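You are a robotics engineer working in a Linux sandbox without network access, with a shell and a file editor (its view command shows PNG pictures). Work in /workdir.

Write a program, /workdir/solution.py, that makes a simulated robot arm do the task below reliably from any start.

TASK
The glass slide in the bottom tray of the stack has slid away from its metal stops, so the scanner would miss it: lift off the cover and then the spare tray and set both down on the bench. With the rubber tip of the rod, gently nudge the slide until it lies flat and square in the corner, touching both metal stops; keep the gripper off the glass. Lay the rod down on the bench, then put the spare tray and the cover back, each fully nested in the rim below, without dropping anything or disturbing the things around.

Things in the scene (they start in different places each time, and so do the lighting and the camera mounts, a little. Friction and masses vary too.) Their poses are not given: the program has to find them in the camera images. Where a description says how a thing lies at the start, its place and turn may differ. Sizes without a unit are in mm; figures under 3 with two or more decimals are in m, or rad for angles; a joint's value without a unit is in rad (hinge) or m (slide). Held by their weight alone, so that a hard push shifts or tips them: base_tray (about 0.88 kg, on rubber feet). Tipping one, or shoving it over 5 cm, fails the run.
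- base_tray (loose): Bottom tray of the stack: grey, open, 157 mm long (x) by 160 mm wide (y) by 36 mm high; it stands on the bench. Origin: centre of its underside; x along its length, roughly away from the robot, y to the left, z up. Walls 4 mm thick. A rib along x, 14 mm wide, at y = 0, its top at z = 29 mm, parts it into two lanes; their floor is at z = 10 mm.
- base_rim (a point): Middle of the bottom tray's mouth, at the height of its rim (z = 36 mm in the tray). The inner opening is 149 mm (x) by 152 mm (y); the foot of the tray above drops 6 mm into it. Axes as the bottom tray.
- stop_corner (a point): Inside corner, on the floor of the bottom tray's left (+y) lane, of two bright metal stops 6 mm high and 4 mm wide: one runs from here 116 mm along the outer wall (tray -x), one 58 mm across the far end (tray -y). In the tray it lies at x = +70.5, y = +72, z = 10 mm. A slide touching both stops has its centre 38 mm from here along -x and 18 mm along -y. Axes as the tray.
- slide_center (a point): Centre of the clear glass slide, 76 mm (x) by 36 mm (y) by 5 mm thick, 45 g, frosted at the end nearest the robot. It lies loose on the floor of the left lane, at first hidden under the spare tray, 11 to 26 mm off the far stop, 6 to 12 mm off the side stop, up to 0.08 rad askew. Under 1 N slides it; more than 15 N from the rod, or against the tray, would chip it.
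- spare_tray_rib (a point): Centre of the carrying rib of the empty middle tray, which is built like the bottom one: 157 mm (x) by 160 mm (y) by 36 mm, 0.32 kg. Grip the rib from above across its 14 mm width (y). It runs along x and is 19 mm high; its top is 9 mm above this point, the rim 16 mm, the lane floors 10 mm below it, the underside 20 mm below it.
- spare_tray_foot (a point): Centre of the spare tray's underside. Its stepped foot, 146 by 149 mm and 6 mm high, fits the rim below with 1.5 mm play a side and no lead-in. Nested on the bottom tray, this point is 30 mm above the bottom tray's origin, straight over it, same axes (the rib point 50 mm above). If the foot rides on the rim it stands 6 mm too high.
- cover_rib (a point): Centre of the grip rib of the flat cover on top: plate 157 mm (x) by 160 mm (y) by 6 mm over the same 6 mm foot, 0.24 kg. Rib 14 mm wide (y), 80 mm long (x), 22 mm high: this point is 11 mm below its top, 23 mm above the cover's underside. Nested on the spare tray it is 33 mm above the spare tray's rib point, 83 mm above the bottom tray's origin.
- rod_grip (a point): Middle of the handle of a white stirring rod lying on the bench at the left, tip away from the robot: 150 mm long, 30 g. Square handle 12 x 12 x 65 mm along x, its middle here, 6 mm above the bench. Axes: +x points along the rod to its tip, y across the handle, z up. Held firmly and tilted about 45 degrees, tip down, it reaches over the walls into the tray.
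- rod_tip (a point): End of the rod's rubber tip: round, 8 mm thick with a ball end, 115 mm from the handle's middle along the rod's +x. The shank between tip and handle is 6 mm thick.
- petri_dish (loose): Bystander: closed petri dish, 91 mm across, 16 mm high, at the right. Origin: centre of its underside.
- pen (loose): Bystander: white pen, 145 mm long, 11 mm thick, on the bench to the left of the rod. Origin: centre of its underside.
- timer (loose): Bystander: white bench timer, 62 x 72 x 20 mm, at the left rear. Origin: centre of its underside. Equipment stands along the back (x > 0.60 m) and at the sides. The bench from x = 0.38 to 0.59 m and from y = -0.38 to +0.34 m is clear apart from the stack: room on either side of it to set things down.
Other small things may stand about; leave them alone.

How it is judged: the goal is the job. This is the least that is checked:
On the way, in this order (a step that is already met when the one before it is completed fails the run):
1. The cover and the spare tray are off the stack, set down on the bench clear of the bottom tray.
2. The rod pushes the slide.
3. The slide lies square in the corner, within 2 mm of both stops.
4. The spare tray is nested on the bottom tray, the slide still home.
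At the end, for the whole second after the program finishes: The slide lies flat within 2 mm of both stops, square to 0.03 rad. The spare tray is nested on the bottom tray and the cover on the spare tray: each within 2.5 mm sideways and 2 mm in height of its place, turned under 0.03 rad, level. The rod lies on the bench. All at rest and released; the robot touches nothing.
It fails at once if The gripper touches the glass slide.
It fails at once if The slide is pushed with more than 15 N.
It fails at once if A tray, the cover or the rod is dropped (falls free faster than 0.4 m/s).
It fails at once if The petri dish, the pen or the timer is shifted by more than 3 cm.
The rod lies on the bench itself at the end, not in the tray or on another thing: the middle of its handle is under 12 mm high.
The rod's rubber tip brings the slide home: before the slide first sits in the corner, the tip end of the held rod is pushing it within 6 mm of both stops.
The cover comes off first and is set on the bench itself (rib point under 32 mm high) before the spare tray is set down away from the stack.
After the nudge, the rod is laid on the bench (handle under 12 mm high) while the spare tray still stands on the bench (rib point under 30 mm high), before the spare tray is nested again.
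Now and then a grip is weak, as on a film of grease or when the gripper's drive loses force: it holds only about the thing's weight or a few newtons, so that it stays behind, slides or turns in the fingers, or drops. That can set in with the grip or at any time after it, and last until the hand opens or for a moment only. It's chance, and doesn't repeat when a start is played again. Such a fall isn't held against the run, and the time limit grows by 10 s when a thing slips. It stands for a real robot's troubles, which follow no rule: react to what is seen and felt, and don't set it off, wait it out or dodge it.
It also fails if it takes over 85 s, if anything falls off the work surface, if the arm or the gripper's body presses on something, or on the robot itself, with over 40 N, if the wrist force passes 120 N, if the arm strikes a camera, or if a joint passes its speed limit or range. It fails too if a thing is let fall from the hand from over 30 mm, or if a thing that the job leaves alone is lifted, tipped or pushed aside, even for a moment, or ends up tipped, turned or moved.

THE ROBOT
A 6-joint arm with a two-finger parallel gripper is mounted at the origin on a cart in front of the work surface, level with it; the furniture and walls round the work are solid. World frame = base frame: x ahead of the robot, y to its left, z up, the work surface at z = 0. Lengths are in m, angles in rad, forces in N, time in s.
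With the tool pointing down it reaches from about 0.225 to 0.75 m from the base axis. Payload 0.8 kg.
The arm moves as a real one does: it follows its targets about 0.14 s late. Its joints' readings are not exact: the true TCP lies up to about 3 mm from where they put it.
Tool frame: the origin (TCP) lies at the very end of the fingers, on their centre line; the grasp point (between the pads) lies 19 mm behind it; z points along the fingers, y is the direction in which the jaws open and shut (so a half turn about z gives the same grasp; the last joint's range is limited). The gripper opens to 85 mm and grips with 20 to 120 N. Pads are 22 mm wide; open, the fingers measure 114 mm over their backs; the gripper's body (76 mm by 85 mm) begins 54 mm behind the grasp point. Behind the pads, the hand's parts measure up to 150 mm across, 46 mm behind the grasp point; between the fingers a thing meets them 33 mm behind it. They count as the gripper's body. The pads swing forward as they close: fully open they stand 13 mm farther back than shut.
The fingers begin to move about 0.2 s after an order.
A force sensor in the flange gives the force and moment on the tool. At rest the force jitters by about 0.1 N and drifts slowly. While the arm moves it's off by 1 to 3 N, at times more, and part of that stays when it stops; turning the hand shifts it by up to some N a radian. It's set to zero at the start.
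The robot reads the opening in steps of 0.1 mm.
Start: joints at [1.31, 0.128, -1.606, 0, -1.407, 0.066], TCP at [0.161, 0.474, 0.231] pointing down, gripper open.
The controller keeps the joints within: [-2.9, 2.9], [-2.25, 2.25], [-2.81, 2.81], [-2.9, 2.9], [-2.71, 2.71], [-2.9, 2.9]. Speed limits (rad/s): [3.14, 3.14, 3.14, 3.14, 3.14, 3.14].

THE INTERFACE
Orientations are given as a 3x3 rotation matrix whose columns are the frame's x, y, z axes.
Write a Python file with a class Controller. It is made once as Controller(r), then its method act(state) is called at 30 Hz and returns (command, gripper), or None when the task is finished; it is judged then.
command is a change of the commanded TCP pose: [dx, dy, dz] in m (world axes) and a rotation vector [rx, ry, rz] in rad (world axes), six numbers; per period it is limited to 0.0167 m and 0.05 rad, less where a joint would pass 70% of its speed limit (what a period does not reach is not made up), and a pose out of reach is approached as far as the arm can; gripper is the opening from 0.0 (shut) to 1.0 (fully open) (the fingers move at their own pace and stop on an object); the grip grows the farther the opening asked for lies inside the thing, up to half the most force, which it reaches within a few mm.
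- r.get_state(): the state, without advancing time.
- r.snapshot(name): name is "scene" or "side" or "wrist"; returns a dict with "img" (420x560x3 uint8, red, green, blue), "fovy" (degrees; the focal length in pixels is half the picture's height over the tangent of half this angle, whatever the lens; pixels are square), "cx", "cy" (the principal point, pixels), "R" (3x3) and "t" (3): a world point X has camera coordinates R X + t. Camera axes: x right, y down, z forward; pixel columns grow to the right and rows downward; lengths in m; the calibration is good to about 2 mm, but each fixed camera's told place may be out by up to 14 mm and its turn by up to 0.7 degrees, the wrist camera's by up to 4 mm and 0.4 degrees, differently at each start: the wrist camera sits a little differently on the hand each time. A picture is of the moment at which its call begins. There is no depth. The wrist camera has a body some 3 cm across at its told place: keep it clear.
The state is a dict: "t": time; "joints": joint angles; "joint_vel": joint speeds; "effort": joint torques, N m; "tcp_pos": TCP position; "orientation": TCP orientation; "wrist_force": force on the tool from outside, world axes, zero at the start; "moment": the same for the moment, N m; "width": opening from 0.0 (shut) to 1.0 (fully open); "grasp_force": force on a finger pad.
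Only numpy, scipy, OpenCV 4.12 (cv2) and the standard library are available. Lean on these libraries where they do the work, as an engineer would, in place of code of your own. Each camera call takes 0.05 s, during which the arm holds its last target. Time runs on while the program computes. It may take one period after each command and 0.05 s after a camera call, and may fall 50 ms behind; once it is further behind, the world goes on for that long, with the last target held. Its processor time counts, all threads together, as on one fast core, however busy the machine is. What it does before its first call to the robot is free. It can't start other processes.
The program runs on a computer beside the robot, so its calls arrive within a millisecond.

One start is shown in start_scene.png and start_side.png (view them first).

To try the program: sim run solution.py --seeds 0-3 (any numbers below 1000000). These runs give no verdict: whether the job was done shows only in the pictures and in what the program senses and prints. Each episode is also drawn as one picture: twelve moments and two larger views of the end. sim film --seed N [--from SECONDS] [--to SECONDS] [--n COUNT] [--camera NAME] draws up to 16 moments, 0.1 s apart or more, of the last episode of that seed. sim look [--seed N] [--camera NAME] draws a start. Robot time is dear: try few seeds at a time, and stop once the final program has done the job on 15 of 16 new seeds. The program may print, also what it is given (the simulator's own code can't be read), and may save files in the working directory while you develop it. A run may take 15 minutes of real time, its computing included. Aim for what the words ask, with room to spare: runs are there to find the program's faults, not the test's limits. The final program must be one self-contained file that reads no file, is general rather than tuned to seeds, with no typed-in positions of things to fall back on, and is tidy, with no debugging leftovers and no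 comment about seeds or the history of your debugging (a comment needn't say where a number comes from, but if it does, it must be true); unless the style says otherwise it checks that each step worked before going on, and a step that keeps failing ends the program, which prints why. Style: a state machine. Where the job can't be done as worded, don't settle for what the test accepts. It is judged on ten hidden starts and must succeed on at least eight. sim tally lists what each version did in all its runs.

View /workdir/start_scene.png

View /workdir/start_side.png

```bash
cd /workdir; ls -la; sim --help; sim run --help; sim film --help; sim look --help; python3 -V; nproc
```

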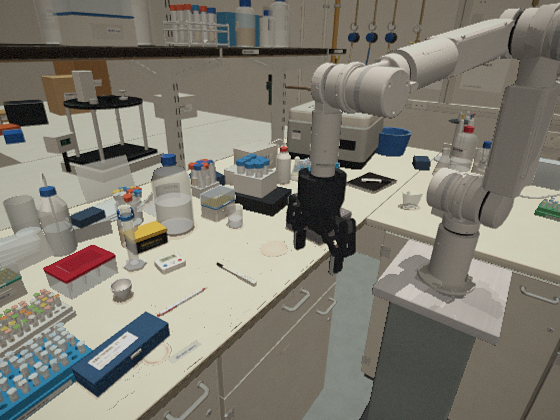

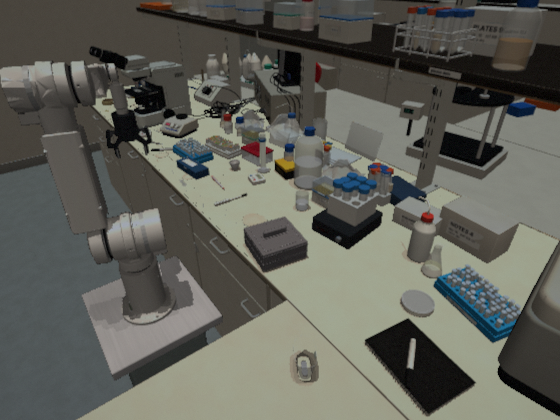

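```text
total 748
drwxr-xr-x  3 agent agent   4096 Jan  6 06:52 .
drwxr-xr-x 23 root  root    4096 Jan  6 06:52 ..
drwxr-xr-x  2 agent agent   4096 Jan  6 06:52 pics
-rw-r--r--  1 agent agent 406314 Jan  1  1970 start_scene.png
-rw-r--r--  1 agent agent 343251 Jan  1  1970 start_side.png
usage: sim [-h] {run,look,film,tally} ...

positional arguments:
  {run,look,film,tally}

options:
  -h, --help            show this help message and exit
usage: sim run [-h] [--seeds SEEDS] [--film] program

positional arguments:
  program

options:
  -h, --help     show this help message and exit
  --seeds SEEDS
  --film
usage: sim film [-h] [--seed SEED] [--from START] [--to STOP] [--n N]
                [--camera CAMERA]

options:
  -h, --help       show this help message and exit
  --seed SEED
  --from START
  --to STOP
  --n N
  --camera CAMERA
usage: sim look [-h] [--seed SEED] [--camera CAMERA]

options:
  -h, --help       show this help message and exit
  --seed SEED
  --camera CAMERA
Python 3.13.15
4
```

```bash
cd /workdir; sim look --seed 1 --camera wrist; sim look --seed 1 --camera side; sim look --seed 2; ls -la pics; sim tally; python3 -c "import cv2,scipy,numpy;print(cv2.__version__,scipy.__version__,numpy.__version__)"; python3 -c "import matplotlib"
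```

```text
picture: /workdir/pics/look_1.png
picture: /workdir/pics/look_2.png
picture: /workdir/pics/look_3.png
total 992
drwxr-xr-x 2 agent agent   4096 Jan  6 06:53 .
drwxr-xr-x 3 agent agent   4096 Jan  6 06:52 ..
-rw-r--r-- 1 agent agent 257048 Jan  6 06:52 look_1.png
-rw-r--r-- 1 agent agent 337232 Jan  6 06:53 look_2.png
-rw-r--r-- 1 agent agent 406258 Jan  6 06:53 look_3.png
no runs yet
4.12.0 1.16.1 2.3.5
Traceback (most recent call last):
  File "<string>", line 1, in <module>
    import matplotlib
ModuleNotFoundError: No module named 'matplotlib'
```

View /workdir/pics/look_1.png

View /workdir/pics/look_2.png

View /workdir/pics/look_3.png

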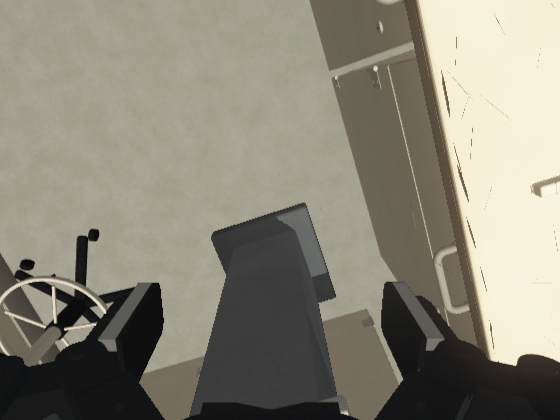

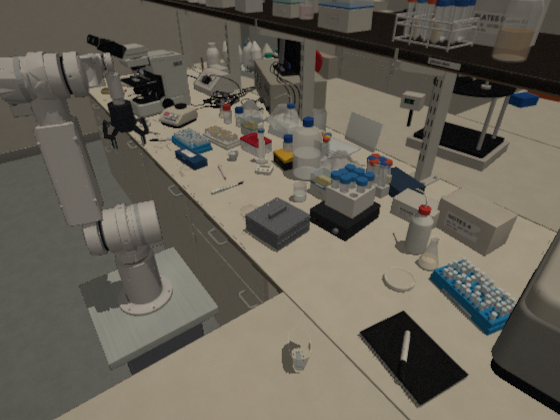

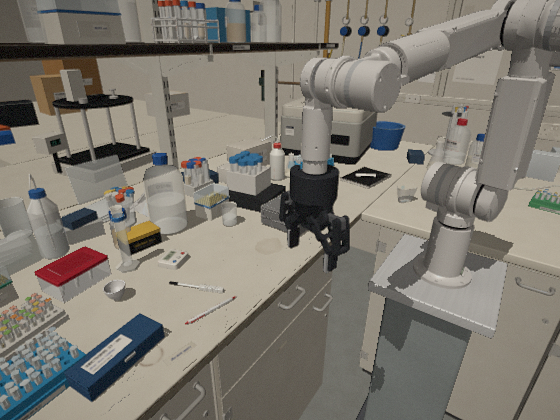

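```bash
mkdir -p /workdir/dev /workdir/data; cd /workdir; cat > dev/probe0.py <<'E'
import numpy as np, cv2, pickle
np.set_printoptions(precision=4,suppress=True,linewidth=160)
class Controller:
    def __init__(s,r):
        s.r=r
        st=r.get_state(); print(st)
        for n in ('scene','side','wrist'):
            d=r.snapshot(n); R=np.array(d['R']);t=np.array(d['t'])
            print(n,d['fovy'],d['cx'],d['cy'],'\n',R,-R.T@t, d.keys())
        O=np.array(st['orientation']);p=np.array(st['tcp_pos'])
        print('cam in tool',O.T@R.T,O.T@(-R.T@t-p))
    def act(s,st): return None
E
sim run dev/probe0.py --seeds 0
```

```text
seed 0: ran (1.45 s)
  peaks (forces smoothed over 0.04 s; joint_speed as a share of its limit): {'wrist_N': 0.01, 'joint_speed': 0.0}
  printed:
    {'t': 0.0, 'joints': array([ 1.3097,  0.1286, -1.6073,  0.0001, -1.407 ,  0.0659]), 'joint_vel': array([ 0.0005, -0.0004, -0.0013, -0.0007, -0.0012, -0.0005]), 'effort': array([  0.0456, -15.5202,  12.7084,  -0.5696,  -0.0227,   0.0224]), 'tcp_pos': array([0.1604, 0.4732, 0.2307]), 'orientation': array([[ 0.321 ,  0.9471, -0.0005],
           [ 0.9471, -0.321 , -0.0012],
           [-0.0013, -0.0001, -1.    ]]), 'wrist_force': array([0., 0., 0.]), 'moment': array([-0.    , -0.0004,  0.0003]), 'grasp_force': 0.0, 'width': 0.9997072599531617}
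    scene 62.0828357692426 276.3258775810567 208.27881968603563 
     [[-0.8361 -0.548  -0.0234]
     [-0.2222  0.3773 -0.899 ]
     [ 0.5015 -0.7465 -0.4373]] [-0.0795  0.9177  0.5726] dict_keys(['img', 'fovy', 'cx', 'cy', 'R', 't'])
    side 59.31398487494593 277.2556702035708 206.0050959447798 
     [[ 0.803  -0.5953 -0.0265]
     [-0.3393 -0.4202 -0.8416]
     [ 0.4899  0.6849 -0.5394]] [-0.1299 -0.827   0.7805] dict_keys(['img', 'fovy', 'cx', 'cy', 'R', 't'])
    wrist 58.331357443156804 274.5930845554859 210.08438251638037 
     [[ 0.9469 -0.3214  0.0005]
     [-0.3069 -0.9037  0.2984]
     [-0.0955 -0.2828 -0.9544]] [0.1833 0.5451 0.3732] dict_keys(['img', 'fovy', 'cx', 'cy', 'R', 't'])
    cam in tool [[-0.0004 -0.9548 -0.2972]
     [ 1.     -0.0006  0.0004]
     [-0.0006 -0.2972  0.9548]] [ 0.0753 -0.0014 -0.1426]
1 run
```

```bash
cd /workdir; cat > dev/base.py <<'E'
import numpy as np, cv2, pickle, os, time
from scipy.spatial.transform import Rotation as Rot
np.set_printoptions(precision=4,suppress=True,linewidth=160)
def down(yaw,tilt=0.0):
    return Rot.from_euler('z',yaw).as_matrix()@Rot.from_euler('y',tilt).as_matrix()@np.diag([1.,-1,-1])
class Base:
    def __init__(s,r):
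        s.r=r; s.st=r.get_state(); s.p=np.array(s.st['tcp_pos']); s.R=np.array(s.st['orientation']); s.g=1.0
        s.log=[]; s.shots=[]; s.gen=s.main()
    def snap(s,tag,n='wrist'):
        st=s.r.get_state(); d=dict(s.r.snapshot(n)); d['tag']=tag; d['st']=st; d['cam']=n; s.shots.append(d); return d
    def step(s,p,R):
        c=np.r_[p-s.p,Rot.from_matrix(R@s.R.T).as_rotvec()]; s.p=p.copy(); s.R=R.copy(); yield c
    def wait(s,T):
        for i in range(int(T*30)): yield np.zeros(6)
    def move(s,p,R=None,v=0.3,w=0.9):
        p=np.array(p,float); R=s.R if R is None else R
        p0,R0=s.p.copy(),s.R.copy(); rv=Rot.from_matrix(R@R0.T).as_rotvec()
        T=max(1.5*np.linalg.norm(p-p0)/v,1.5*np.linalg.norm(rv)/w,0.3); n=int(T*30)+1
        for i in range(1,n+1):
            u=i/n; u=u*u*(3-2*u)
            yield from s.step(p0+(p-p0)*u,Rot.from_rotvec(rv*u).as_matrix()@R0)
    def act(s,st):
        s.st=st; s.log.append(dict(st,cp=s.p.copy(),cR=s.R.copy(),g=s.g))
        try: return next(s.gen),s.g
        except StopIteration:
            k=0
            while os.path.exists(f'/workdir/data/{s.name}_{k}.pkl'): k+=1
            pickle.dump((s.log,s.shots),open(f'/workdir/data/{s.name}_{k}.pkl','wb')); print('saved',k); return None
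E
cat dev/base.py > dev/probe1.py; cat >> dev/probe1.py <<'E'
class Controller(Base):
    name='p1'
    def main(s):
        s.snap('s','side')
        for tag,p,R in [('rod',(0.40,0.44,0.25),down(0.6)),('rod0',(0.44,0.44,0.20),down(0)),('stack',(0.47,0.0,0.28),down(0)),('stack2',(0.48,0.0,0.18),down(0)),('stack3',(0.45,0.0,0.20),down(0,-0.3))]:
            yield from s.move(p,R); yield from s.wait(0.6); s.snap(tag)
            print(tag,s.st['t'],s.st['tcp_pos']-s.p,s.st['joints'],s.st['wrist_force'])
            if tag=='rod0': s.snap('sc','scene')
E
sim run dev/probe1.py --seeds 0-2; ls data pics
```

```text
seed 0: ran (10.22 s)
  peaks (forces smoothed over 0.04 s; joint_speed as a share of its limit): {'wrist_N': 1.29, 'joint_speed': 0.29}
  printed:
    rod 1.8833 [0.     0.0003 0.0008] [ 0.8887  0.3828 -1.2576 -0.0002 -1.4997  0.2888] [ 5.6467 -2.8417 -0.3073]
    rod0 3.5333 [0.0001 0.0004 0.0007] [ 0.839   0.4787 -1.2397 -0.001  -1.4224  0.8393] [ 8.1398 -8.2549 -0.0217]
    stack 6.5 [0.0001 0.0006 0.0006] [ 0.0713  0.0301 -1.6024 -0.0002 -1.5078  0.0708] [ 8.1887 -7.8305 -0.2151]
    stack2 7.6833 [0.0003 0.0004 0.0008] [ 0.0692  0.1042 -1.7456  0.     -1.2902  0.0694] [ 8.1577 -8.504   0.0495]
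    stack3 8.8667 [0.0002 0.0003 0.0004] [ 0.0919 -0.2367 -2.0574 -0.032  -1.0216  0.1049] [ 7.9654 -8.3996  2.7656]
    saved 1
seed 1: ran (10.22 s)
  peaks (forces smoothed over 0.04 s; joint_speed as a share of its limit): {'wrist_N': 1.29, 'joint_speed': 0.31}
  printed:
    rod 1.8833 [0.     0.0003 0.0008] [ 0.8887  0.3828 -1.2576 -0.0002 -1.4997  0.2888] [-4.5053 -1.2311  0.1585]
    rod0 3.5667 [0.0001 0.0004 0.0007] [ 0.839   0.4787 -1.2397 -0.001  -1.4224  0.8393] [-8.1016  0.0972 -0.071 ]
    stack 6.5333 [0.0001 0.0006 0.0006] [ 0.0713  0.0301 -1.6024 -0.0002 -1.5077  0.0708] [-8.1963  0.3792 -0.1945]
    stack2 7.7167 [0.0003 0.0004 0.0008] [ 0.0692  0.1042 -1.7456  0.     -1.2902  0.0694] [-7.9735 -0.0998  0.5641]
    stack3 8.8667 [0.0002 0.0003 0.0004] [ 0.0919 -0.2365 -2.0574 -0.032  -1.0216  0.1049] [-9.4047 -0.0023 -1.1492]
    saved 0
seed 2: ran (10.25 s)
  peaks (forces smoothed over 0.04 s; joint_speed as a share of its limit): {'wrist_N': 1.29, 'joint_speed': 0.29}
  printed:
    rod 1.8833 [0.     0.0003 0.0008] [ 0.8887  0.3828 -1.2576 -0.0002 -1.4997  0.2888] [-1.1726 -1.4086 -0.258 ]
    rod0 3.5667 [0.0001 0.0004 0.0007] [ 0.839   0.4787 -1.2397 -0.001  -1.4224  0.8393] [-2.6402 -1.7124  0.2694]
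    stack 6.5333 [0.0001 0.0006 0.0006] [ 0.0713  0.0301 -1.6024 -0.0002 -1.5077  0.0709] [-2.0998 -1.186  -0.0217]
    stack2 7.7167 [0.0003 0.0004 0.0008] [ 0.0692  0.1042 -1.7456  0.     -1.2902  0.0694] [-2.6203 -1.2598 -0.1093]
    stack3 8.9 [0.0002 0.0003 0.0004] [ 0.0919 -0.2367 -2.0574 -0.032  -1.0216  0.1049] [-2.2908 -1.5838 -0.5699]
    saved 2
seed 0 drawn, picture: /workdir/pics/film_4_0.png
seed 1 drawn, picture: /workdir/pics/film_4_1.png
seed 2 drawn, picture: /workdir/pics/film_4_2.png
3 run
data:
p1_0.pkl
p1_1.pkl
p1_2.pkl

pics:
film_4_0.png
film_4_1.png
film_4_2.png
look_1.png
look_2.png
look_3.png
```

```bash
cd /workdir; cat > dev/mont.py <<'E'
import pickle,sys,cv2,numpy as np
def load(n): return pickle.load(open(f'/workdir/data/{n}.pkl','rb'))
def mont(ims,cols,out,sc=1):
    ims=[cv2.resize(i,None,fx=sc,fy=sc,interpolation=cv2.INTER_CUBIC) if sc!=1 else i for i in ims]
    while len(ims)%cols: ims.append(ims[0]*0)
    cv2.imwrite(out,np.vstack([np.hstack(ims[i:i+cols]) for i in range(0,len(ims),cols)])[:,:,::-1])
if __name__=='__main__':
    ims=[]
    tags=sys.argv[2].split(',')
    for n in sys.argv[1].split(','):
        for d in load(n)[1]:
            if d['tag'] in tags or tags==['all']:
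                im=d['img'].copy(); cv2.putText(im,n+' '+d['tag'],(5,15),0,0.5,(255,0,0),1); ims.append(im)
    mont(ims,int(sys.argv[3]),'/workdir/pics/m.png',float(sys.argv[4]) if len(sys.argv)>4 else 1)
E
python3 dev/mont.py p1_0,p1_1,p1_2 rod0,stack,stack2 3
```

View /workdir/pics/m.png

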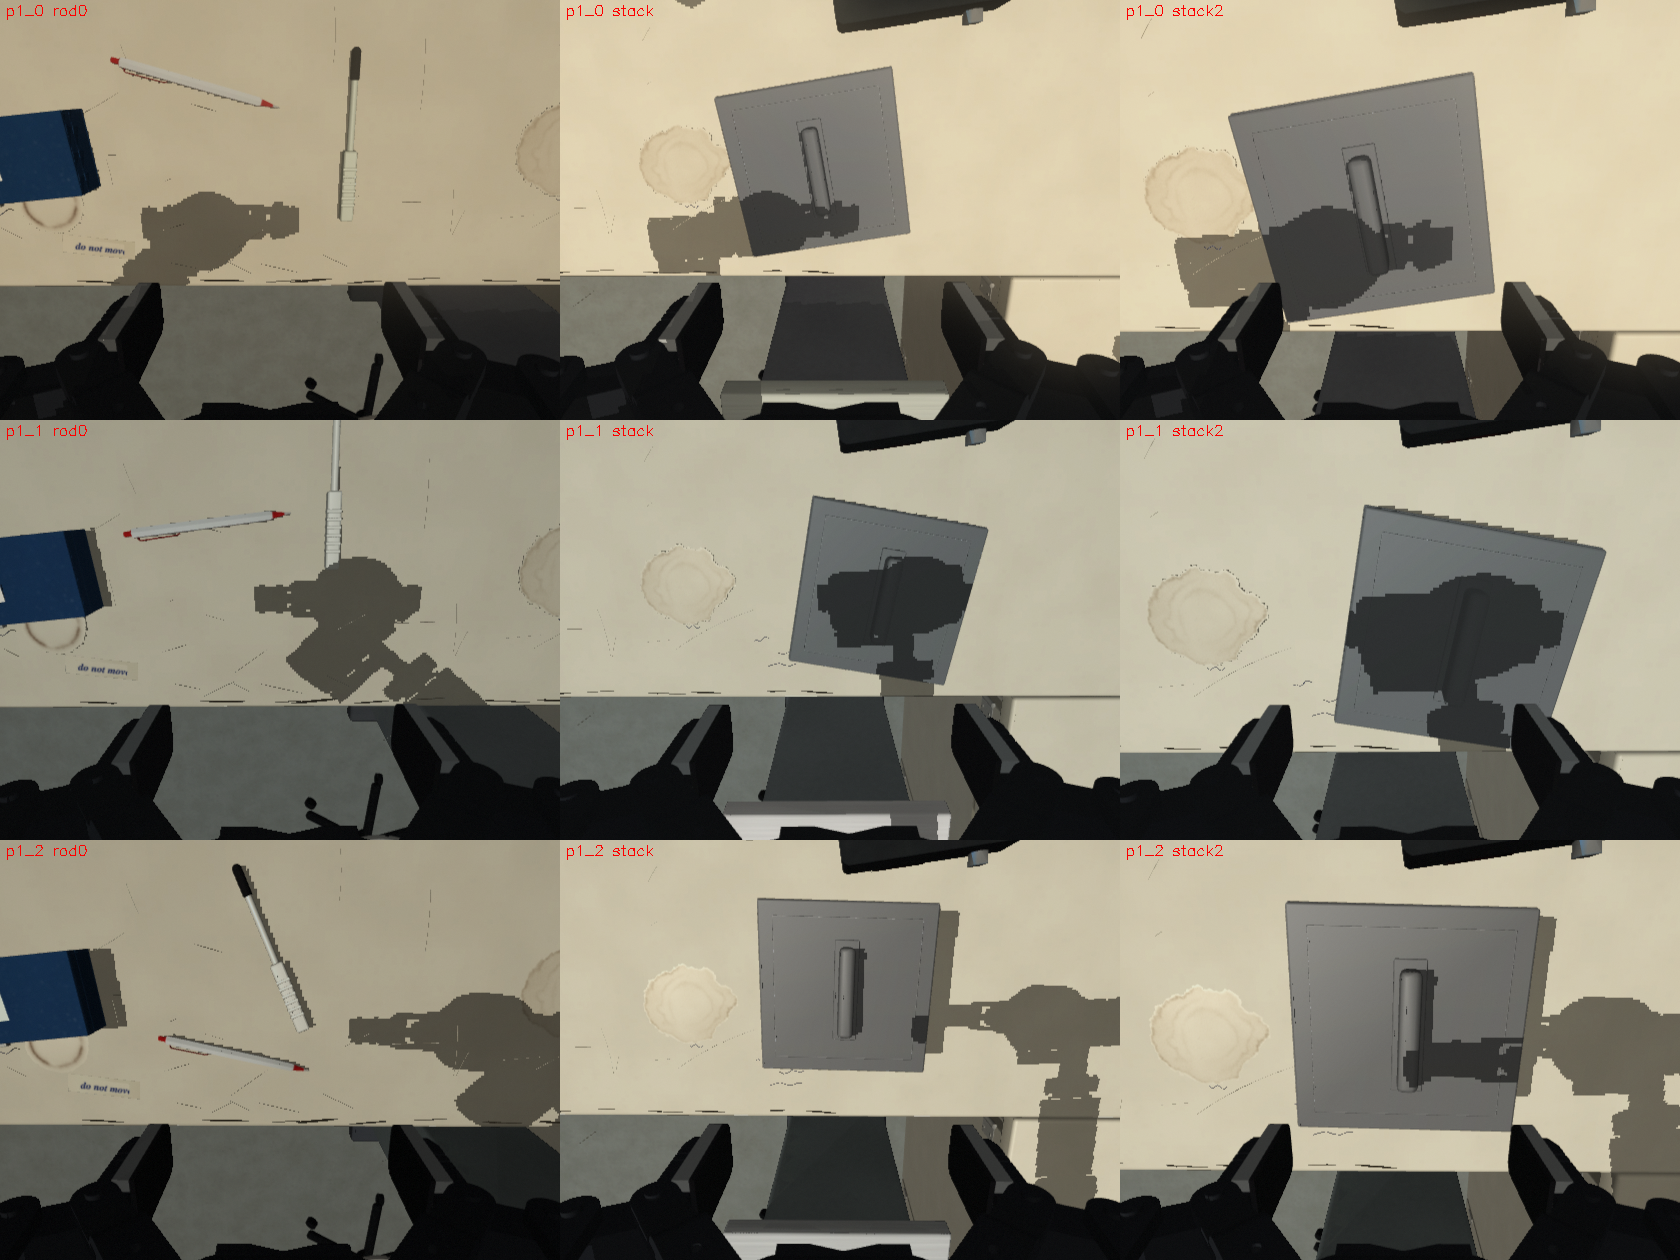

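```bash
cd /workdir; cat > dev/a1.py <<'E'
import sys; sys.path.insert(0,'dev')
from mont import *
ims=[]
for n in ['p1_0','p1_1']:
    d=[d for d in load(n)[1] if d['tag']=='stack2'][0]
    im=d['img']; ims.append(im[40:350,80:510])
    f=im.astype(float)+2; c=np.log(f[...,2]/f[...,0])
    ims.append(np.dstack([np.clip(128+c*400,0,255).astype(np.uint8)]*3)[40:350,80:510])
    print(d['fovy'],d['cx'],d['cy'])
mont(ims,2,'pics/m.png',2)
E
python3 dev/a1.py
```

View /workdir/pics/m.png

View /workdir/pics/film_4_0.png

```text
58.331357443156804 274.5930845554859 210.08438251638037
58.331357443156804 274.5930845554859 210.08438251638037
```

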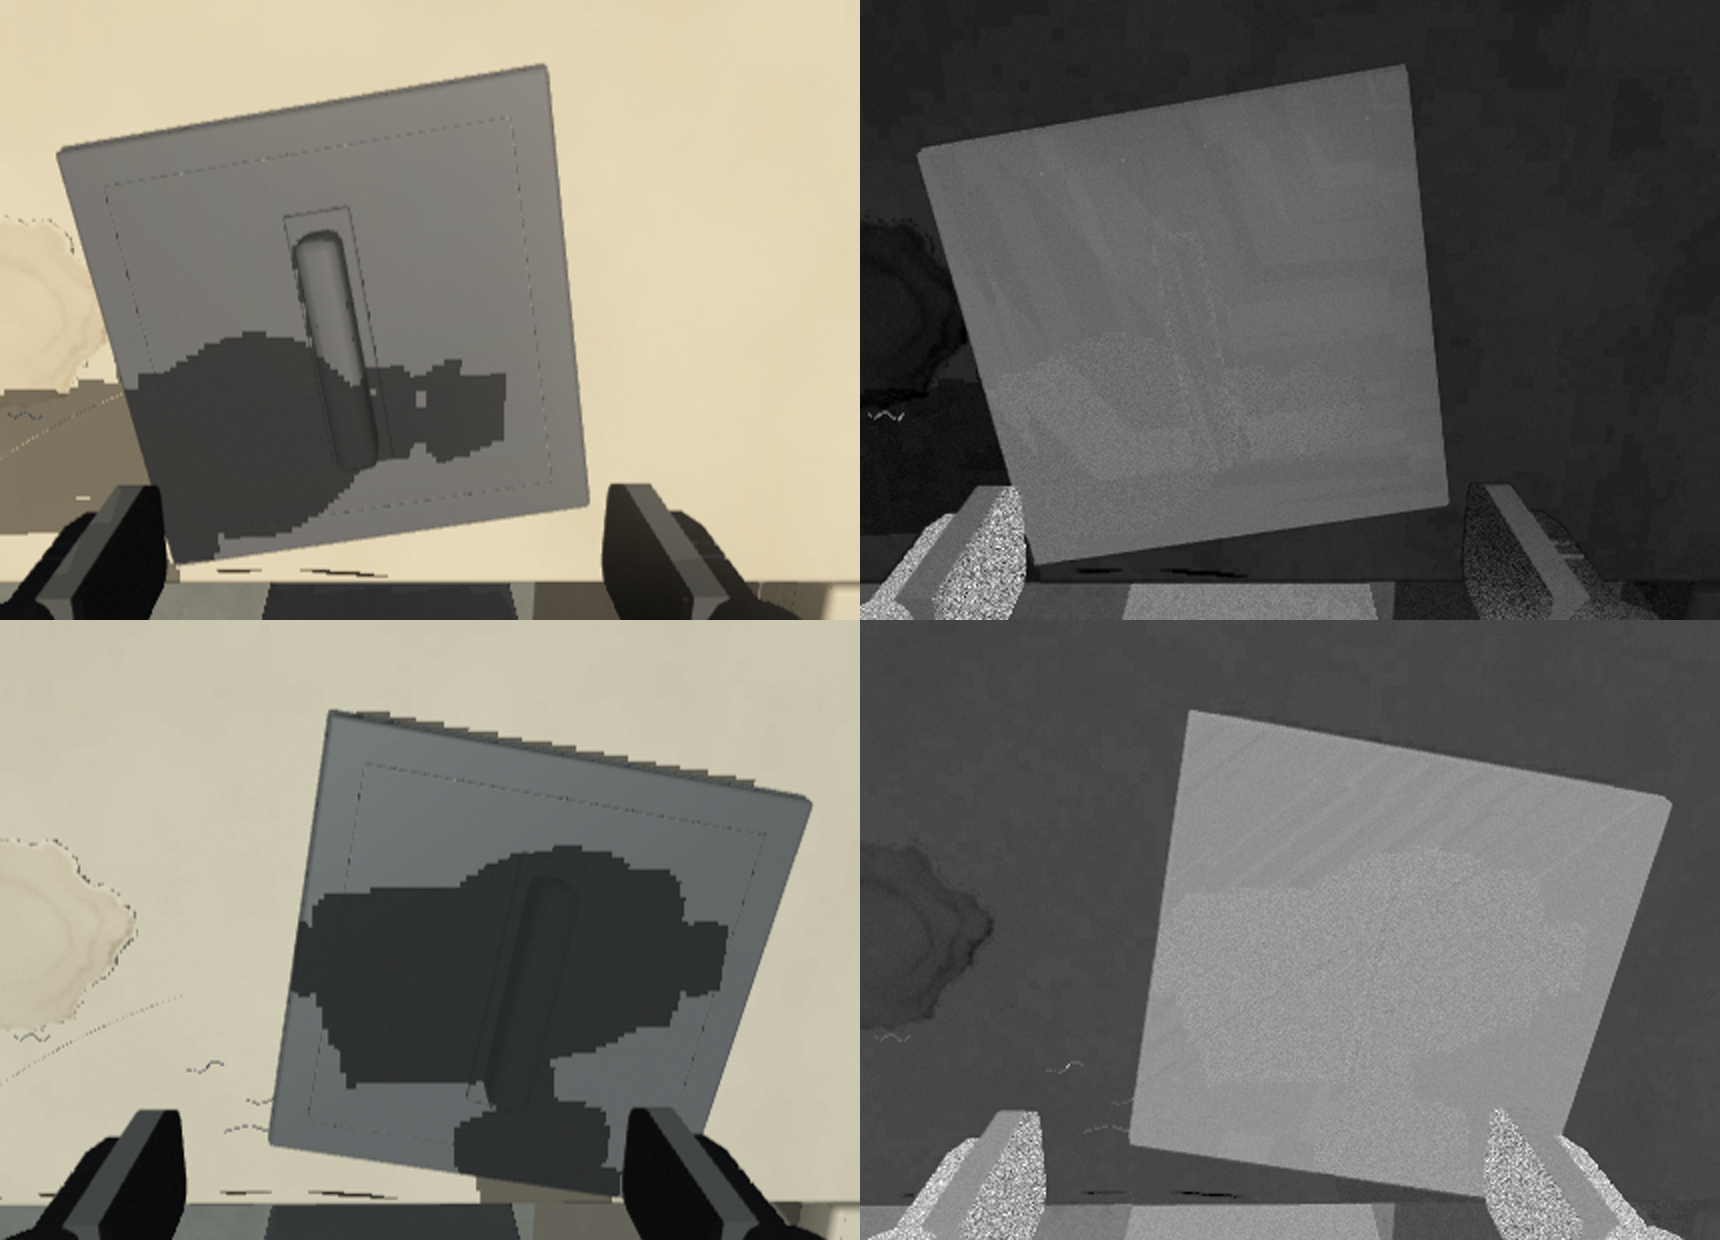

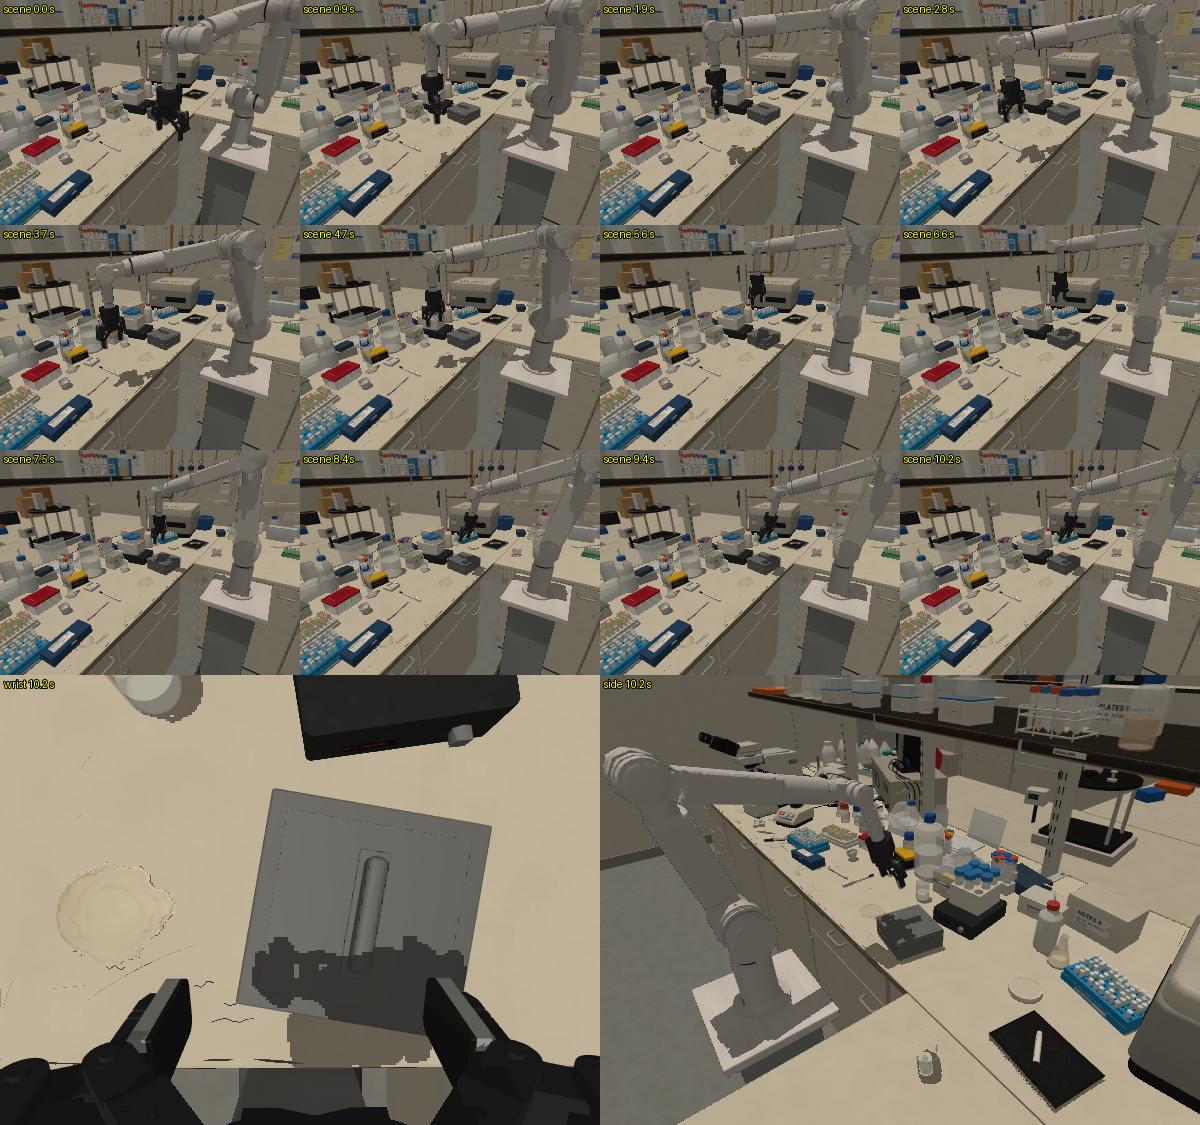

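```bash
cd /workdir; cat > dev/vis.py <<'E'
import numpy as np, cv2
from scipy.optimize import least_squares
from scipy.ndimage import map_coordinates
from scipy.spatial.transform import Rotation as Rot
def rz(a): 
    c,s=np.cos(a),np.sin(a); return np.array([[c,-s,0],[s,c,0],[0,0,1.]])
class View:
    def __init__(s,d):
        s.img=d['img'].astype(np.float32); s.R=np.array(d['R']); s.t=np.array(d['t']); s.f=210/np.tan(np.radians(d['fovy'])/2); s.c=np.array([d['cx'],d['cy']]); s.eye=-s.R.T@s.t
    def proj(s,X):
        P=X@s.R.T+s.t; return P[...,:2]/P[...,2:]*s.f+s.c
    def back(s,uv,z):
        d=np.concatenate([(uv-s.c)/s.f,np.ones(uv.shape[:-1]+(1,))],-1)@s.R
        return s.eye+d*((z-s.eye[2])/d[...,2:])
    def sample(s,im,uv):
        return cv2.remap(im,uv[...,0].astype(np.float32),uv[...,1].astype(np.float32),cv2.INTER_LINEAR,borderMode=cv2.BORDER_REPLICATE)
def chroma(v): return np.log((v.img[...,2]+1)/(v.img[...,0]+1))
def coarse(v,z,ctr):
    g=np.arange(-0.16,0.16,0.002); X,Y=np.meshgrid(g+ctr[0],g+ctr[1],indexing='ij')
    uv=v.proj(np.dstack([X,Y,0*X+z])); c=v.sample(cv2.blur(chroma(v),(3,3)),uv); b=v.sample(v.img.mean(2),uv)
    k=np.median(c[b>np.percentile(b,70)])
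    m=((c>k+0.08)&(b>30)&(X>0.37)).astype(np.uint8); m=cv2.morphologyEx(m,cv2.MORPH_OPEN,np.ones((9,9)))
    n,l,st,_=cv2.connectedComponentsWithStats(m); i=1+np.argmax(st[1:,4])
    r=cv2.minAreaRect((np.c_[X[l==i],Y[l==i]]*1000).astype(np.float32))
    return np.array([r[0][0]/1000,r[0][1]/1000,z,(np.radians(r[2])+np.pi/4)%(np.pi/2)-np.pi/4]),k
def pts():
    u=np.linspace(-.9,.9,30); a,b=0.0785,0.08; o=np.ones(30)
    P=np.vstack([np.c_[a*o,b*u],np.c_[-a*o,b*u],np.c_[a*u,b*o],np.c_[a*u,-b*o]]); N=np.repeat([[1,0],[-1,0],[0,1],[0,-1]],30,0)
    return np.c_[P,np.zeros(120)],np.c_[N,np.zeros(120)]
def edges(v,q,k,rng):
    P,N=pts(); X=P@rz(q[3]).T+q[:3]; Nw=N@rz(q[3]).T; T=np.cross([0,0,1],Nw)
    uv=v.proj(X); t=v.proj(X+T*1e-3)-uv; t/=np.linalg.norm(t,axis=1)[:,None]; n=np.c_[t[:,1],-t[:,0]]; n*=np.sign(((v.proj(X+Nw*1e-3)-uv)*n).sum(1))[:,None]
    F=v.img[...,2]-np.exp(k)*v.img[...,0]
    s=np.arange(-rng,rng+.01,.25)
    pr=np.mean([v.sample(F,uv[:,None]+n[:,None]*s[None,:,None]+t[:,None]*j) for j in (-2,-1,0,1,2)],0)
    g=-(pr[:,4:]-pr[:,:-4]); sg=s[2:-2]; i=g.argmax(1)
    w=np.clip(g,0,None)*(abs(sg[None]-sg[i][:,None])<1.6); off=(w*sg).sum(1)/(w.sum(1)+1e-9)
    return P,uv+n*off[:,None],n,g.max(1)
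def fit(v,q,k,freez=True):
    for rng in (12,5):
        P,e,n,g=edges(v,q,k,rng)
        def res(x):
            return ((v.proj(P@rz(x[3]).T+[x[0],x[1],x[2] if freez else q[2]])-e)*n).sum(1)
        r=least_squares(res,q,loss='cauchy',f_scale=.4,x_scale=[1e-3,1e-3,1e-3,1e-2]); q=r.x
    return q,res(q)
E
cat > dev/a2.py <<'E'
import sys; sys.path.insert(0,'dev')
from mont import *; from vis import *
np.set_printoptions(precision=2,suppress=True,linewidth=200)
for n in ['p1_0','p1_1','p1_2']:
    for d in load(n)[1]:
        st=d['st']
        if d['tag'].startswith('stack'):
            v=View(d); q,k=coarse(v,.072,(.47,0)); q,r=fit(v,q,k)
            O=np.array(st['orientation'])
            print(n,d['tag'],q*1000,k,np.median(abs(r)), O.T@(v.eye-st['tcp_pos'])*1000)
            if d['tag']=='stack2': print(np.median(r.reshape(4,6,5),2).ravel())
# kinematics
log=load('p1_0')[0]
Q=np.array([l['joints'] for l in log]);Pp=np.array([l['tcp_pos'] for l in log]);Os=np.array([l['orientation'] for l in log])
for i in range(0,len(log),25): print(Q[i],Pp[i]*1000)
E
python3 dev/a2.py
```

```text
p1_0 stack [477.7   18.52  71.68 161.8 ] -0.23205341 0.08522415652135244 [  75.29   -1.38 -142.61]
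p1_0 stack2 [478.19  18.62  72.68 162.83] -0.22408967 0.2460732718618231 [  75.29   -1.39 -142.61]
[-0.2  -0.22 -0.18 -0.19 -0.13 -0.09 -0.36 -0.32 -0.36 -0.43 -0.3  -0.37  0.73  0.2   0.13  0.35  0.34  0.57  0.15  0.21  0.24  0.2   0.19  0.17]
p1_0 stack3 [477.57  18.56  71.   164.27] -0.2520765 0.05679110442313098 [  75.29   -1.39 -142.61]
p1_1 stack [ 469.49  -44.06   73.3  -173.36] -0.1457766 0.07319368418730929 [  75.29   -1.39 -142.61]
p1_1 stack2 [ 470.07  -44.41   73.91 -172.21] -0.14097692 0.24648348866794467 [  75.29   -1.39 -142.61]
[ 0.14 -0.15 -0.22 -0.19 -0.23 -0.16 -0.3  -0.4  -0.39 -0.27 -0.37 -0.48  0.21  0.21 -0.06  0.23  0.23  0.16 -1.36  0.31  0.24  0.29  0.26  0.12]
p1_1 stack3 [ 468.98  -44.45   71.58 -171.69] -0.149829 0.07804217098611604 [  75.29   -1.39 -142.61]
p1_2 stack [494.19  -8.29  70.46 -25.83] -0.17904972 0.10567627587710618 [  75.29   -1.38 -142.61]
p1_2 stack2 [494.33  -7.69  71.3  -26.19] -0.17642412 0.10231611006034029 [  75.29   -1.38 -142.61]
[-0.28 -0.17 -0.1  -0.04  0.07  0.07 -0.26 -0.06 -0.06 -0.05  0.03  0.1   0.11  0.21  0.04 -0.01  0.1   0.03  0.35 -0.08  0.01  0.07 -0.03 -0.02]
p1_2 stack3 [494.67  -7.63  69.56 -26.05] -0.19070032 0.11619300204662172 [  75.29   -1.38 -142.61]
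[ 1.31  0.13 -1.61  0.   -1.41  0.07] [160.39 473.22 230.66]
[ 1.04  0.25 -1.44  0.   -1.45  0.18] [305.38 453.65 242.98]
[ 0.89  0.38 -1.26 -0.   -1.5   0.29] [399.94 440.24 250.81]
[ 0.86  0.43 -1.25 -0.   -1.46  0.58] [420.56 440.61 224.12]
[ 0.84  0.48 -1.24 -0.   -1.42  0.84] [439.98 440.42 200.67]
[ 0.75  0.35 -1.38 -0.   -1.41  0.75] [445.17 369.86 213.68]
[ 0.37  0.07 -1.62 -0.   -1.45  0.37] [461.05 142.9  255.17]
[ 0.07  0.03 -1.6  -0.   -1.51  0.07] [469.94   1.02 280.82]
[ 0.07  0.05 -1.66 -0.   -1.43  0.07] [474.6    0.43 247.84]
[ 0.07  0.1  -1.75  0.   -1.29  0.07] [480.21   0.37 180.76]
[ 0.09 -0.24 -2.06 -0.03 -1.02  0.1 ] [450.55   0.06 200.89]
```

```bash
cd /workdir; cat > dev/a3.py <<'E'
import sys; sys.path.insert(0,'dev')
from mont import *; from vis import *
ims=[];ims2=[]
for n in ['p1_0','p1_1','p1_2']:
    for d in load(n)[1]:
        if d['tag'].startswith('rod'):
            v=View(d)
            g=np.arange(0.14,-0.14,-0.0005); X,Y=np.meshgrid(g+.5,g+.42,indexing='ij')
            uv=v.proj(np.dstack([X,Y,0*X+.006])); o=v.sample(v.img,uv); c=v.sample(chroma(v),uv); c=c-np.median(c)
            if d['tag']=='rod': ims.append(o.astype(np.uint8)); ims2.append(np.dstack([np.clip(80+c*700,0,255).astype(np.uint8)]*3))
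mont(ims+ims2,3,'pics/m.png',1)
E
python3 dev/a3.py
```

View /workdir/pics/m.png

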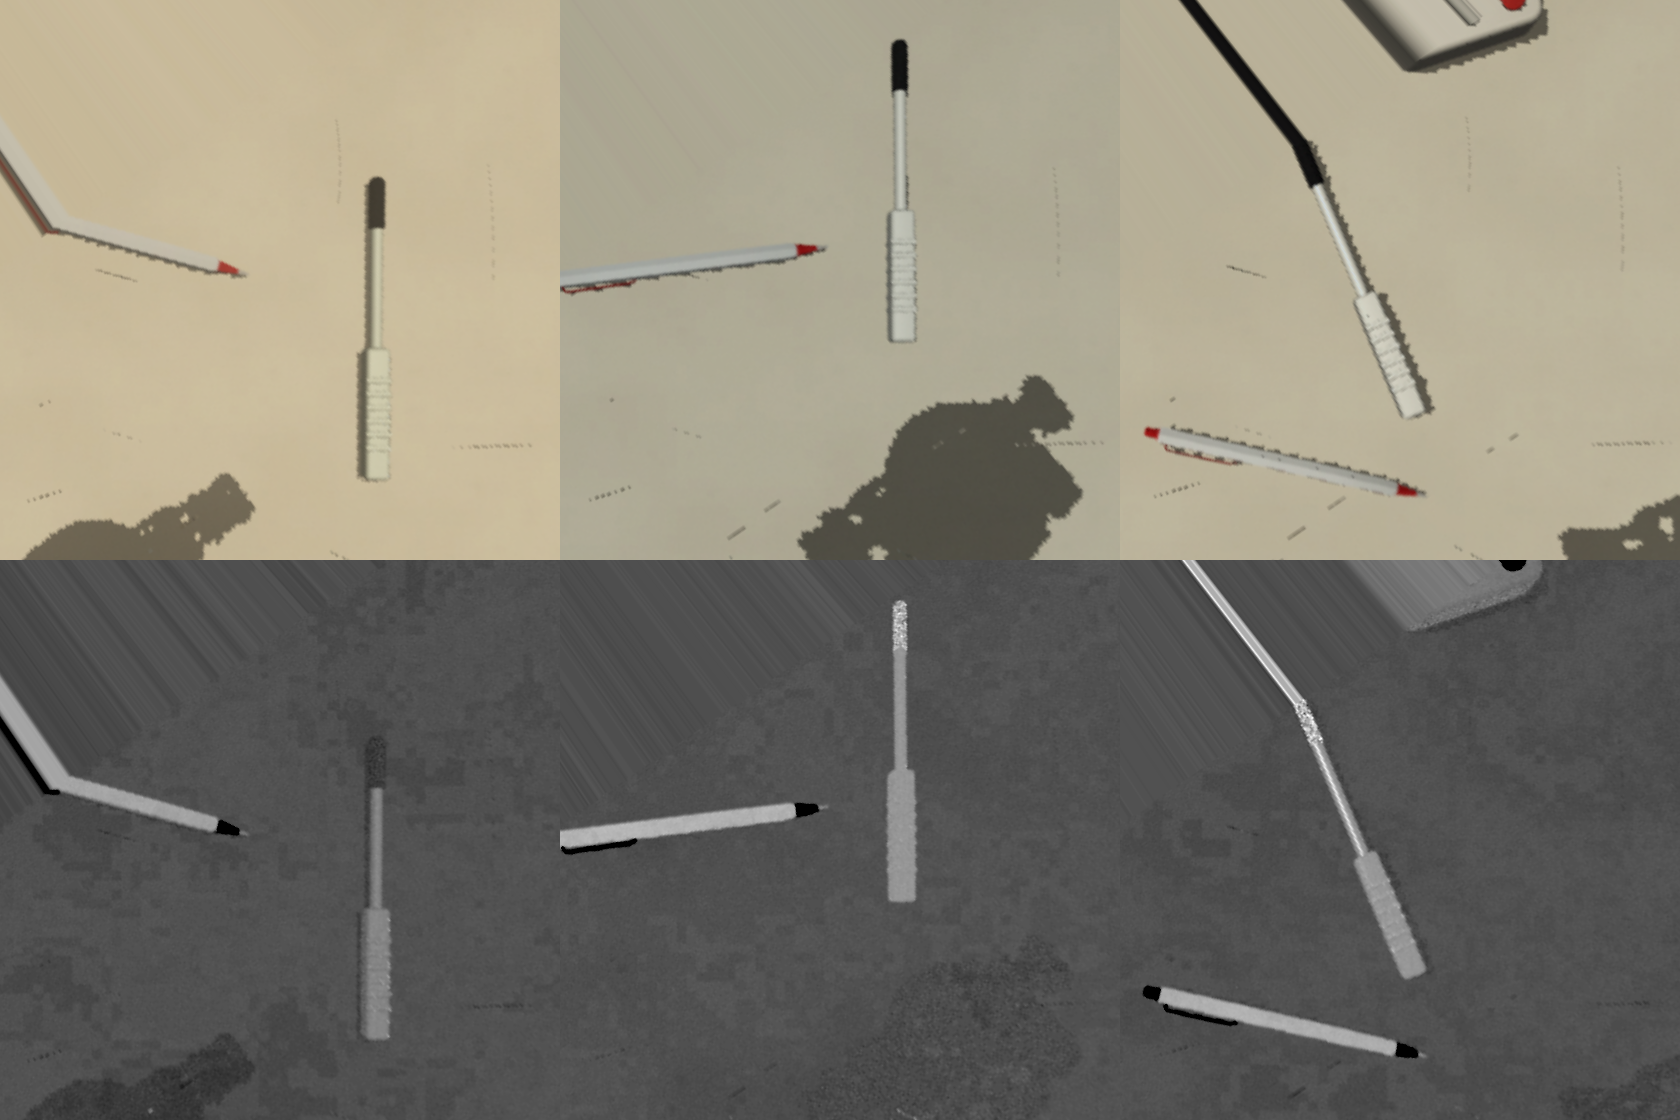

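```bash
cd /workdir; cat >> dev/vis.py <<'E'
def find_rod(v):
    c=cv2.blur(chroma(v),(2,2)); L=np.log(v.img.max(2)+5)
    bh=cv2.blur(cv2.morphologyEx(L,cv2.MORPH_BLACKHAT,np.ones((15,15))),(5,5))
    pk=np.argwhere((bh==cv2.dilate(bh,np.ones((15,15))))&(bh>.4)); pk=pk[pk[:,0]<275]
    C=v.back(pk[:,::-1].astype(float),.005)
    def score(Q):
        def s(im,xs,ys):
            P=np.array([(x,y) for x in xs for y in ys])*1e-3; cs,sn=np.cos(Q[:,2:]),np.sin(Q[:,2:])
            X=np.dstack([Q[:,:1]+cs*P[:,0]-sn*P[:,1],Q[:,1:2]+sn*P[:,0]+cs*P[:,1],np.full((len(Q),len(P)),.006)])
            return v.sample(im,v.proj(X)).mean(1)
        hx=np.linspace(-30,30,9); sx=np.linspace(38,85,7); tx=np.linspace(92,112,5)
        h=s(c,hx,[-4.5,0,4.5])-s(c,hx,[-8.5,8.5]); k=s(c,sx,[-1.5,1.5])-s(c,sx,[-5,5])
        t=s(L,tx,[-6,6])+s(L,[87,118],[0])-2*s(L,tx,[-2,2])
        return np.minimum(np.clip(h,0,1)*np.clip(k,0,1),1)**.5*np.clip(t,0,9)
    a=np.arange(-np.pi,np.pi,.03)
    Q=np.vstack([np.c_[p[0]-d*np.cos(a),p[1]-d*np.sin(a),a] for p in C for d in (.096,.102,.108)])
    q=Q[np.concatenate([score(Q[i:i+20000]) for i in range(0,len(Q),20000)]).argmax()]
    for st in (.002,.001,.0005):
        g=np.arange(-2,3); Q=q+np.array([(x,y,w*10) for x in g for y in g for w in g])*st; sc=score(Q); q=Q[sc.argmax()]
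    return q,sc.max(),len(C)
E
cat > dev/a4.py <<'E'
import sys,time; sys.path.insert(0,'dev')
from mont import *; from vis import *
for n in ['p1_0','p1_1','p1_2']:
    for d in load(n)[1]:
        if d['tag'].startswith('rod'):
            t=time.time(); print(n,d['tag'],find_rod(View(d)),time.time()-t)
E
python3 dev/a4.py
cat dev/base.py dev/vis.py > dev/probe2.py; cat >> dev/probe2.py <<'E'
class Controller(Base):
    name='p2'
    def F(s): return np.array(s.st['wrist_force'])
    def touch(s,d,dist,v,thr):
        yield from s.wait(.3); f0=s.F(); d=np.array(d,float); t0=s.st['t']
        for i in range(int(dist/v*30)):
            yield from s.step(s.p+d*v/30,s.R)
            if -(s.F()-f0)@d>thr:
                print('touch',t0,s.st['t'],s.st['tcp_pos'],s.p,s.F()-f0); 
                yield from s.step(s.p+d*((np.array(s.st['tcp_pos'])-s.p)@d),s.R); return
        print('no touch',t0,s.st['t'],s.F()-f0)
    def carry(s,q,z,dy,zp,name):
        R=down(q[3]); s.g=.42
        yield from s.move([q[0],q[1],z+.03],R); yield from s.move([q[0],q[1],z],R,v=.1); yield from s.wait(.3)
        f0=s.F(); s.g=0; yield from s.wait(.9); print(name,'grip',s.st['t'],s.st['width']*85,s.st['grasp_force'],s.F()-f0); s.snap(name+'_grip')
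        yield from s.move([q[0],q[1],z+.02],R,v=.08); yield from s.wait(.3); print('lift',s.F()-f0); s.snap(name+'_lift')
        yield from s.move([.485,q[1]+dy,z+.02],down(0)); yield from s.move([.485,q[1]+dy,zp+.006],v=.15)
        yield from s.touch([0,0,-1],.012,.012,4); yield from s.wait(.3); s.snap(name+'_down')
        s.g=.42; yield from s.wait(.6)
        yield from s.move([.485,q[1]+dy,.19]); yield from s.wait(.3); s.snap(name+'_set')
    def main(s):
        yield from s.move((.47,.38,.27),down(0.3)); yield from s.wait(.3)
        rod,sc,_=find_rod(View(s.snap('rod'))); print(rod,sc)
        yield from s.move((.47,0,.25),down(0)); yield from s.wait(.3)
        v=View(s.snap('stack')); q,k=coarse(v,.072,(.47,0)); q,r=fit(v,q,k); print(q)
        yield from s.carry(q,.076,.205,.016,'cover')
        yield from s.move((q[0]-.01,q[1],.19),down(q[3])); yield from s.wait(.3); s.snap('spare')
        yield from s.carry(q,.044,-.205,.014,'spare')
        T=lambda x,y,z: np.r_[q[:2],0]+rz(q[3])@[x,y,z]
        yield from s.move(T(-.01,0,.17),down(q[3])); yield from s.wait(.3); s.snap('base')
        yield from s.move(T(-.01,.04,.10),down(q[3])); yield from s.wait(.3); s.snap('slide')
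        yield from s.move(T(-.03,.04,.10),down(q[3],-.3)); yield from s.wait(.3); s.snap('slide2')
        R=down(rod[2],-.52); s.g=.33
        yield from s.move([rod[0],rod[1],.10],R); yield from s.wait(.3); s.snap('rodnear')
        yield from s.move([rod[0]+.005,rod[1],.012],R,v=.15)
        yield from s.touch([0,0,-1],.012,.012,3); yield from s.move(s.p+[0,0,.001]); 
        f0=s.F(); s.g=0; yield from s.wait(.9); print('rodgrip',s.st['t'],s.st['width']*85,s.st['grasp_force'],s.F()-f0); s.snap('rodgrip')
        gp=s.p.copy()
        tip=R.T@(np.r_[rod[:2],.006]+rz(rod[2])@[.111,0,0]-s.st['tcp_pos']); print('tip',tip)
        yield from s.move(s.p+[0,0,.12]); yield from s.wait(.2); s.snap('rodlift')
        R2=down(q[3],.265)
        yield from s.move(T(-.05,.045,.08)-R2@tip,R2); yield from s.wait(.3); s.snap('over')
        yield from s.move(T(-.043,.045,.020)-R2@tip,R2,v=.1)
        yield from s.touch([0,0,-1],.010,.008,1.5); yield from s.wait(.3); s.snap('floor'); print(s.F())
        yield from s.move(s.p+[0,0,.0012]);
        yield from s.touch(rz(q[3])@[1,0,0],.038,.012,2.5); yield from s.wait(.3); s.snap('pushed')
        yield from s.move(s.p+rz(q[3])@[-.003,0,0]);yield from s.move(s.p+[0,0,.05]); yield from s.wait(.3); s.snap('after')
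        yield from s.move(T(0.03,.04,.07)-R2@tip,R2); yield from s.wait(.3); s.snap('after2')
E
sim run dev/probe2.py --seeds 1-2
```

```text
p1_0 rod (array([ 0.54160236,  0.66162673, -2.59159265]), np.float32(0.21681054), 19) 0.17756271362304688
p1_0 rod0 (array([ 0.48987308,  0.72320867, -1.49659265]), np.float32(1.1408646), 23) 0.18879222869873047
p1_1 rod (array([0.50423154, 0.38881305, 0.01340735]), np.float32(0.39033008), 21) 0.174332857131958
p1_1 rod0 (array([ 0.48903762,  0.71963855, -1.49159265]), np.float32(0.86358756), 24) 0.18533539772033691
p1_2 rod (array([0.46744154, 0.42713463, 0.39340735]), np.float32(0.390353), 33) 0.2555387020111084
p1_2 rod0 (array([ 0.48954648,  0.717157  , -1.49659265]), np.float32(1.1328249), 41) 0.3012423515319824
seed 1: stopped at 35.25 s: the arm or the gripper's body pressed on something with over 40 N (arm upper on worktop_c0) (35.25 s, 0.07 s of it while the program computed)
  peaks (forces smoothed over 0.04 s; joint_speed as a share of its limit): {'wrist_N': 39.63, 'joint_speed': 0.7}
  printed:
    [ 0.4112  0.713  -1.3566] 0.7313284
    [0.4778 0.0185 0.0719 0.1619]
    cover grip 6.7333 12.565866510538642 62.53340721130371 [-2.2447 -0.8095  7.0557]
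    lift [-0.0228  0.22   -3.2789]
    touch 9.6333 10.2667 [0.4853 0.2238 0.0168] [0.485  0.2235 0.0144] [-2.3214 -1.0913 10.228 ]
    spare grip 16.1167 12.317037470725994 62.11004376411438 [-1.663  -2.3036  8.1785]
    lift [ 0.2359 -0.0455 -3.6933]
    touch 18.7167 19.35 [ 0.4852 -0.1862  0.0148] [ 0.485  -0.1865  0.0124] [-1.5931  0.8959  8.3999]
    touch 29.4833 29.6833 [0.3832 0.6162 0.006 ] [0.4162 0.713  0.0096] [-0.5201 -0.8104  3.6438]
    rodgrip 30.95 0.24882903981264634 13.381397430785 [-4.9285 -1.343  -1.8394]
    tip [ 0.0207 -0.0506  0.0117]
seed 2: ran (42.54 s, 0.14 s of it while the program computed)
  peaks (forces smoothed over 0.04 s; joint_speed as a share of its limit): {'wrist_N': 13.81, 'joint_speed': 0.31}
  printed:
    [0.4638 0.4275 0.3984] 0.55117226
    [ 0.4942 -0.0081  0.0706 -0.0257]
    cover grip 6.8083 12.565866510538642 62.39765524864197 [-2.1121  0.8341  6.9221]
    lift [-0.2701  0.1532 -3.4072]
    touch 9.7083 10.3417 [0.4852 0.1972 0.0167] [0.485  0.1969 0.0144] [-2.9301 -0.7997  6.3315]
    spare grip 16.1917 12.317037470725994 61.77740693092346 [-1.5816  2.2593  6.759 ]
    lift [ 0.37   -0.0241 -3.9448]
    touch 18.7917 19.2583 [ 0.4854 -0.2128  0.0169] [ 0.485  -0.2131  0.0144] [-1.3525  0.6956  5.5593]
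    touch 28.025 28.7583 [0.469  0.4279 0.0056] [0.4688 0.4275 0.0032] [-4.0971 -2.8346  8.1109]
    rodgrip 30.025 9.82874707259953 61.70225143432617 [-0.5448 -0.0956 -0.3971]
    tip [ 0.0917 -0.002   0.0537]
    touch 34.575 35.2083 [0.3778 0.0381 0.0926] [0.3779 0.0379 0.0908] [-1.1786 -0.1457  1.824 ]
    [-3.0649 -1.4033  1.66  ]
    touch 36.225 39.1583 [0.4109 0.0373 0.0945] [0.4131 0.0369 0.0938] [-3.241   0.2564  2.7921]
    saved 0
seed 1 drawn, picture: /workdir/pics/film_6_1.png
seed 2 drawn, picture: /workdir/pics/film_6_2.png
2 run
```

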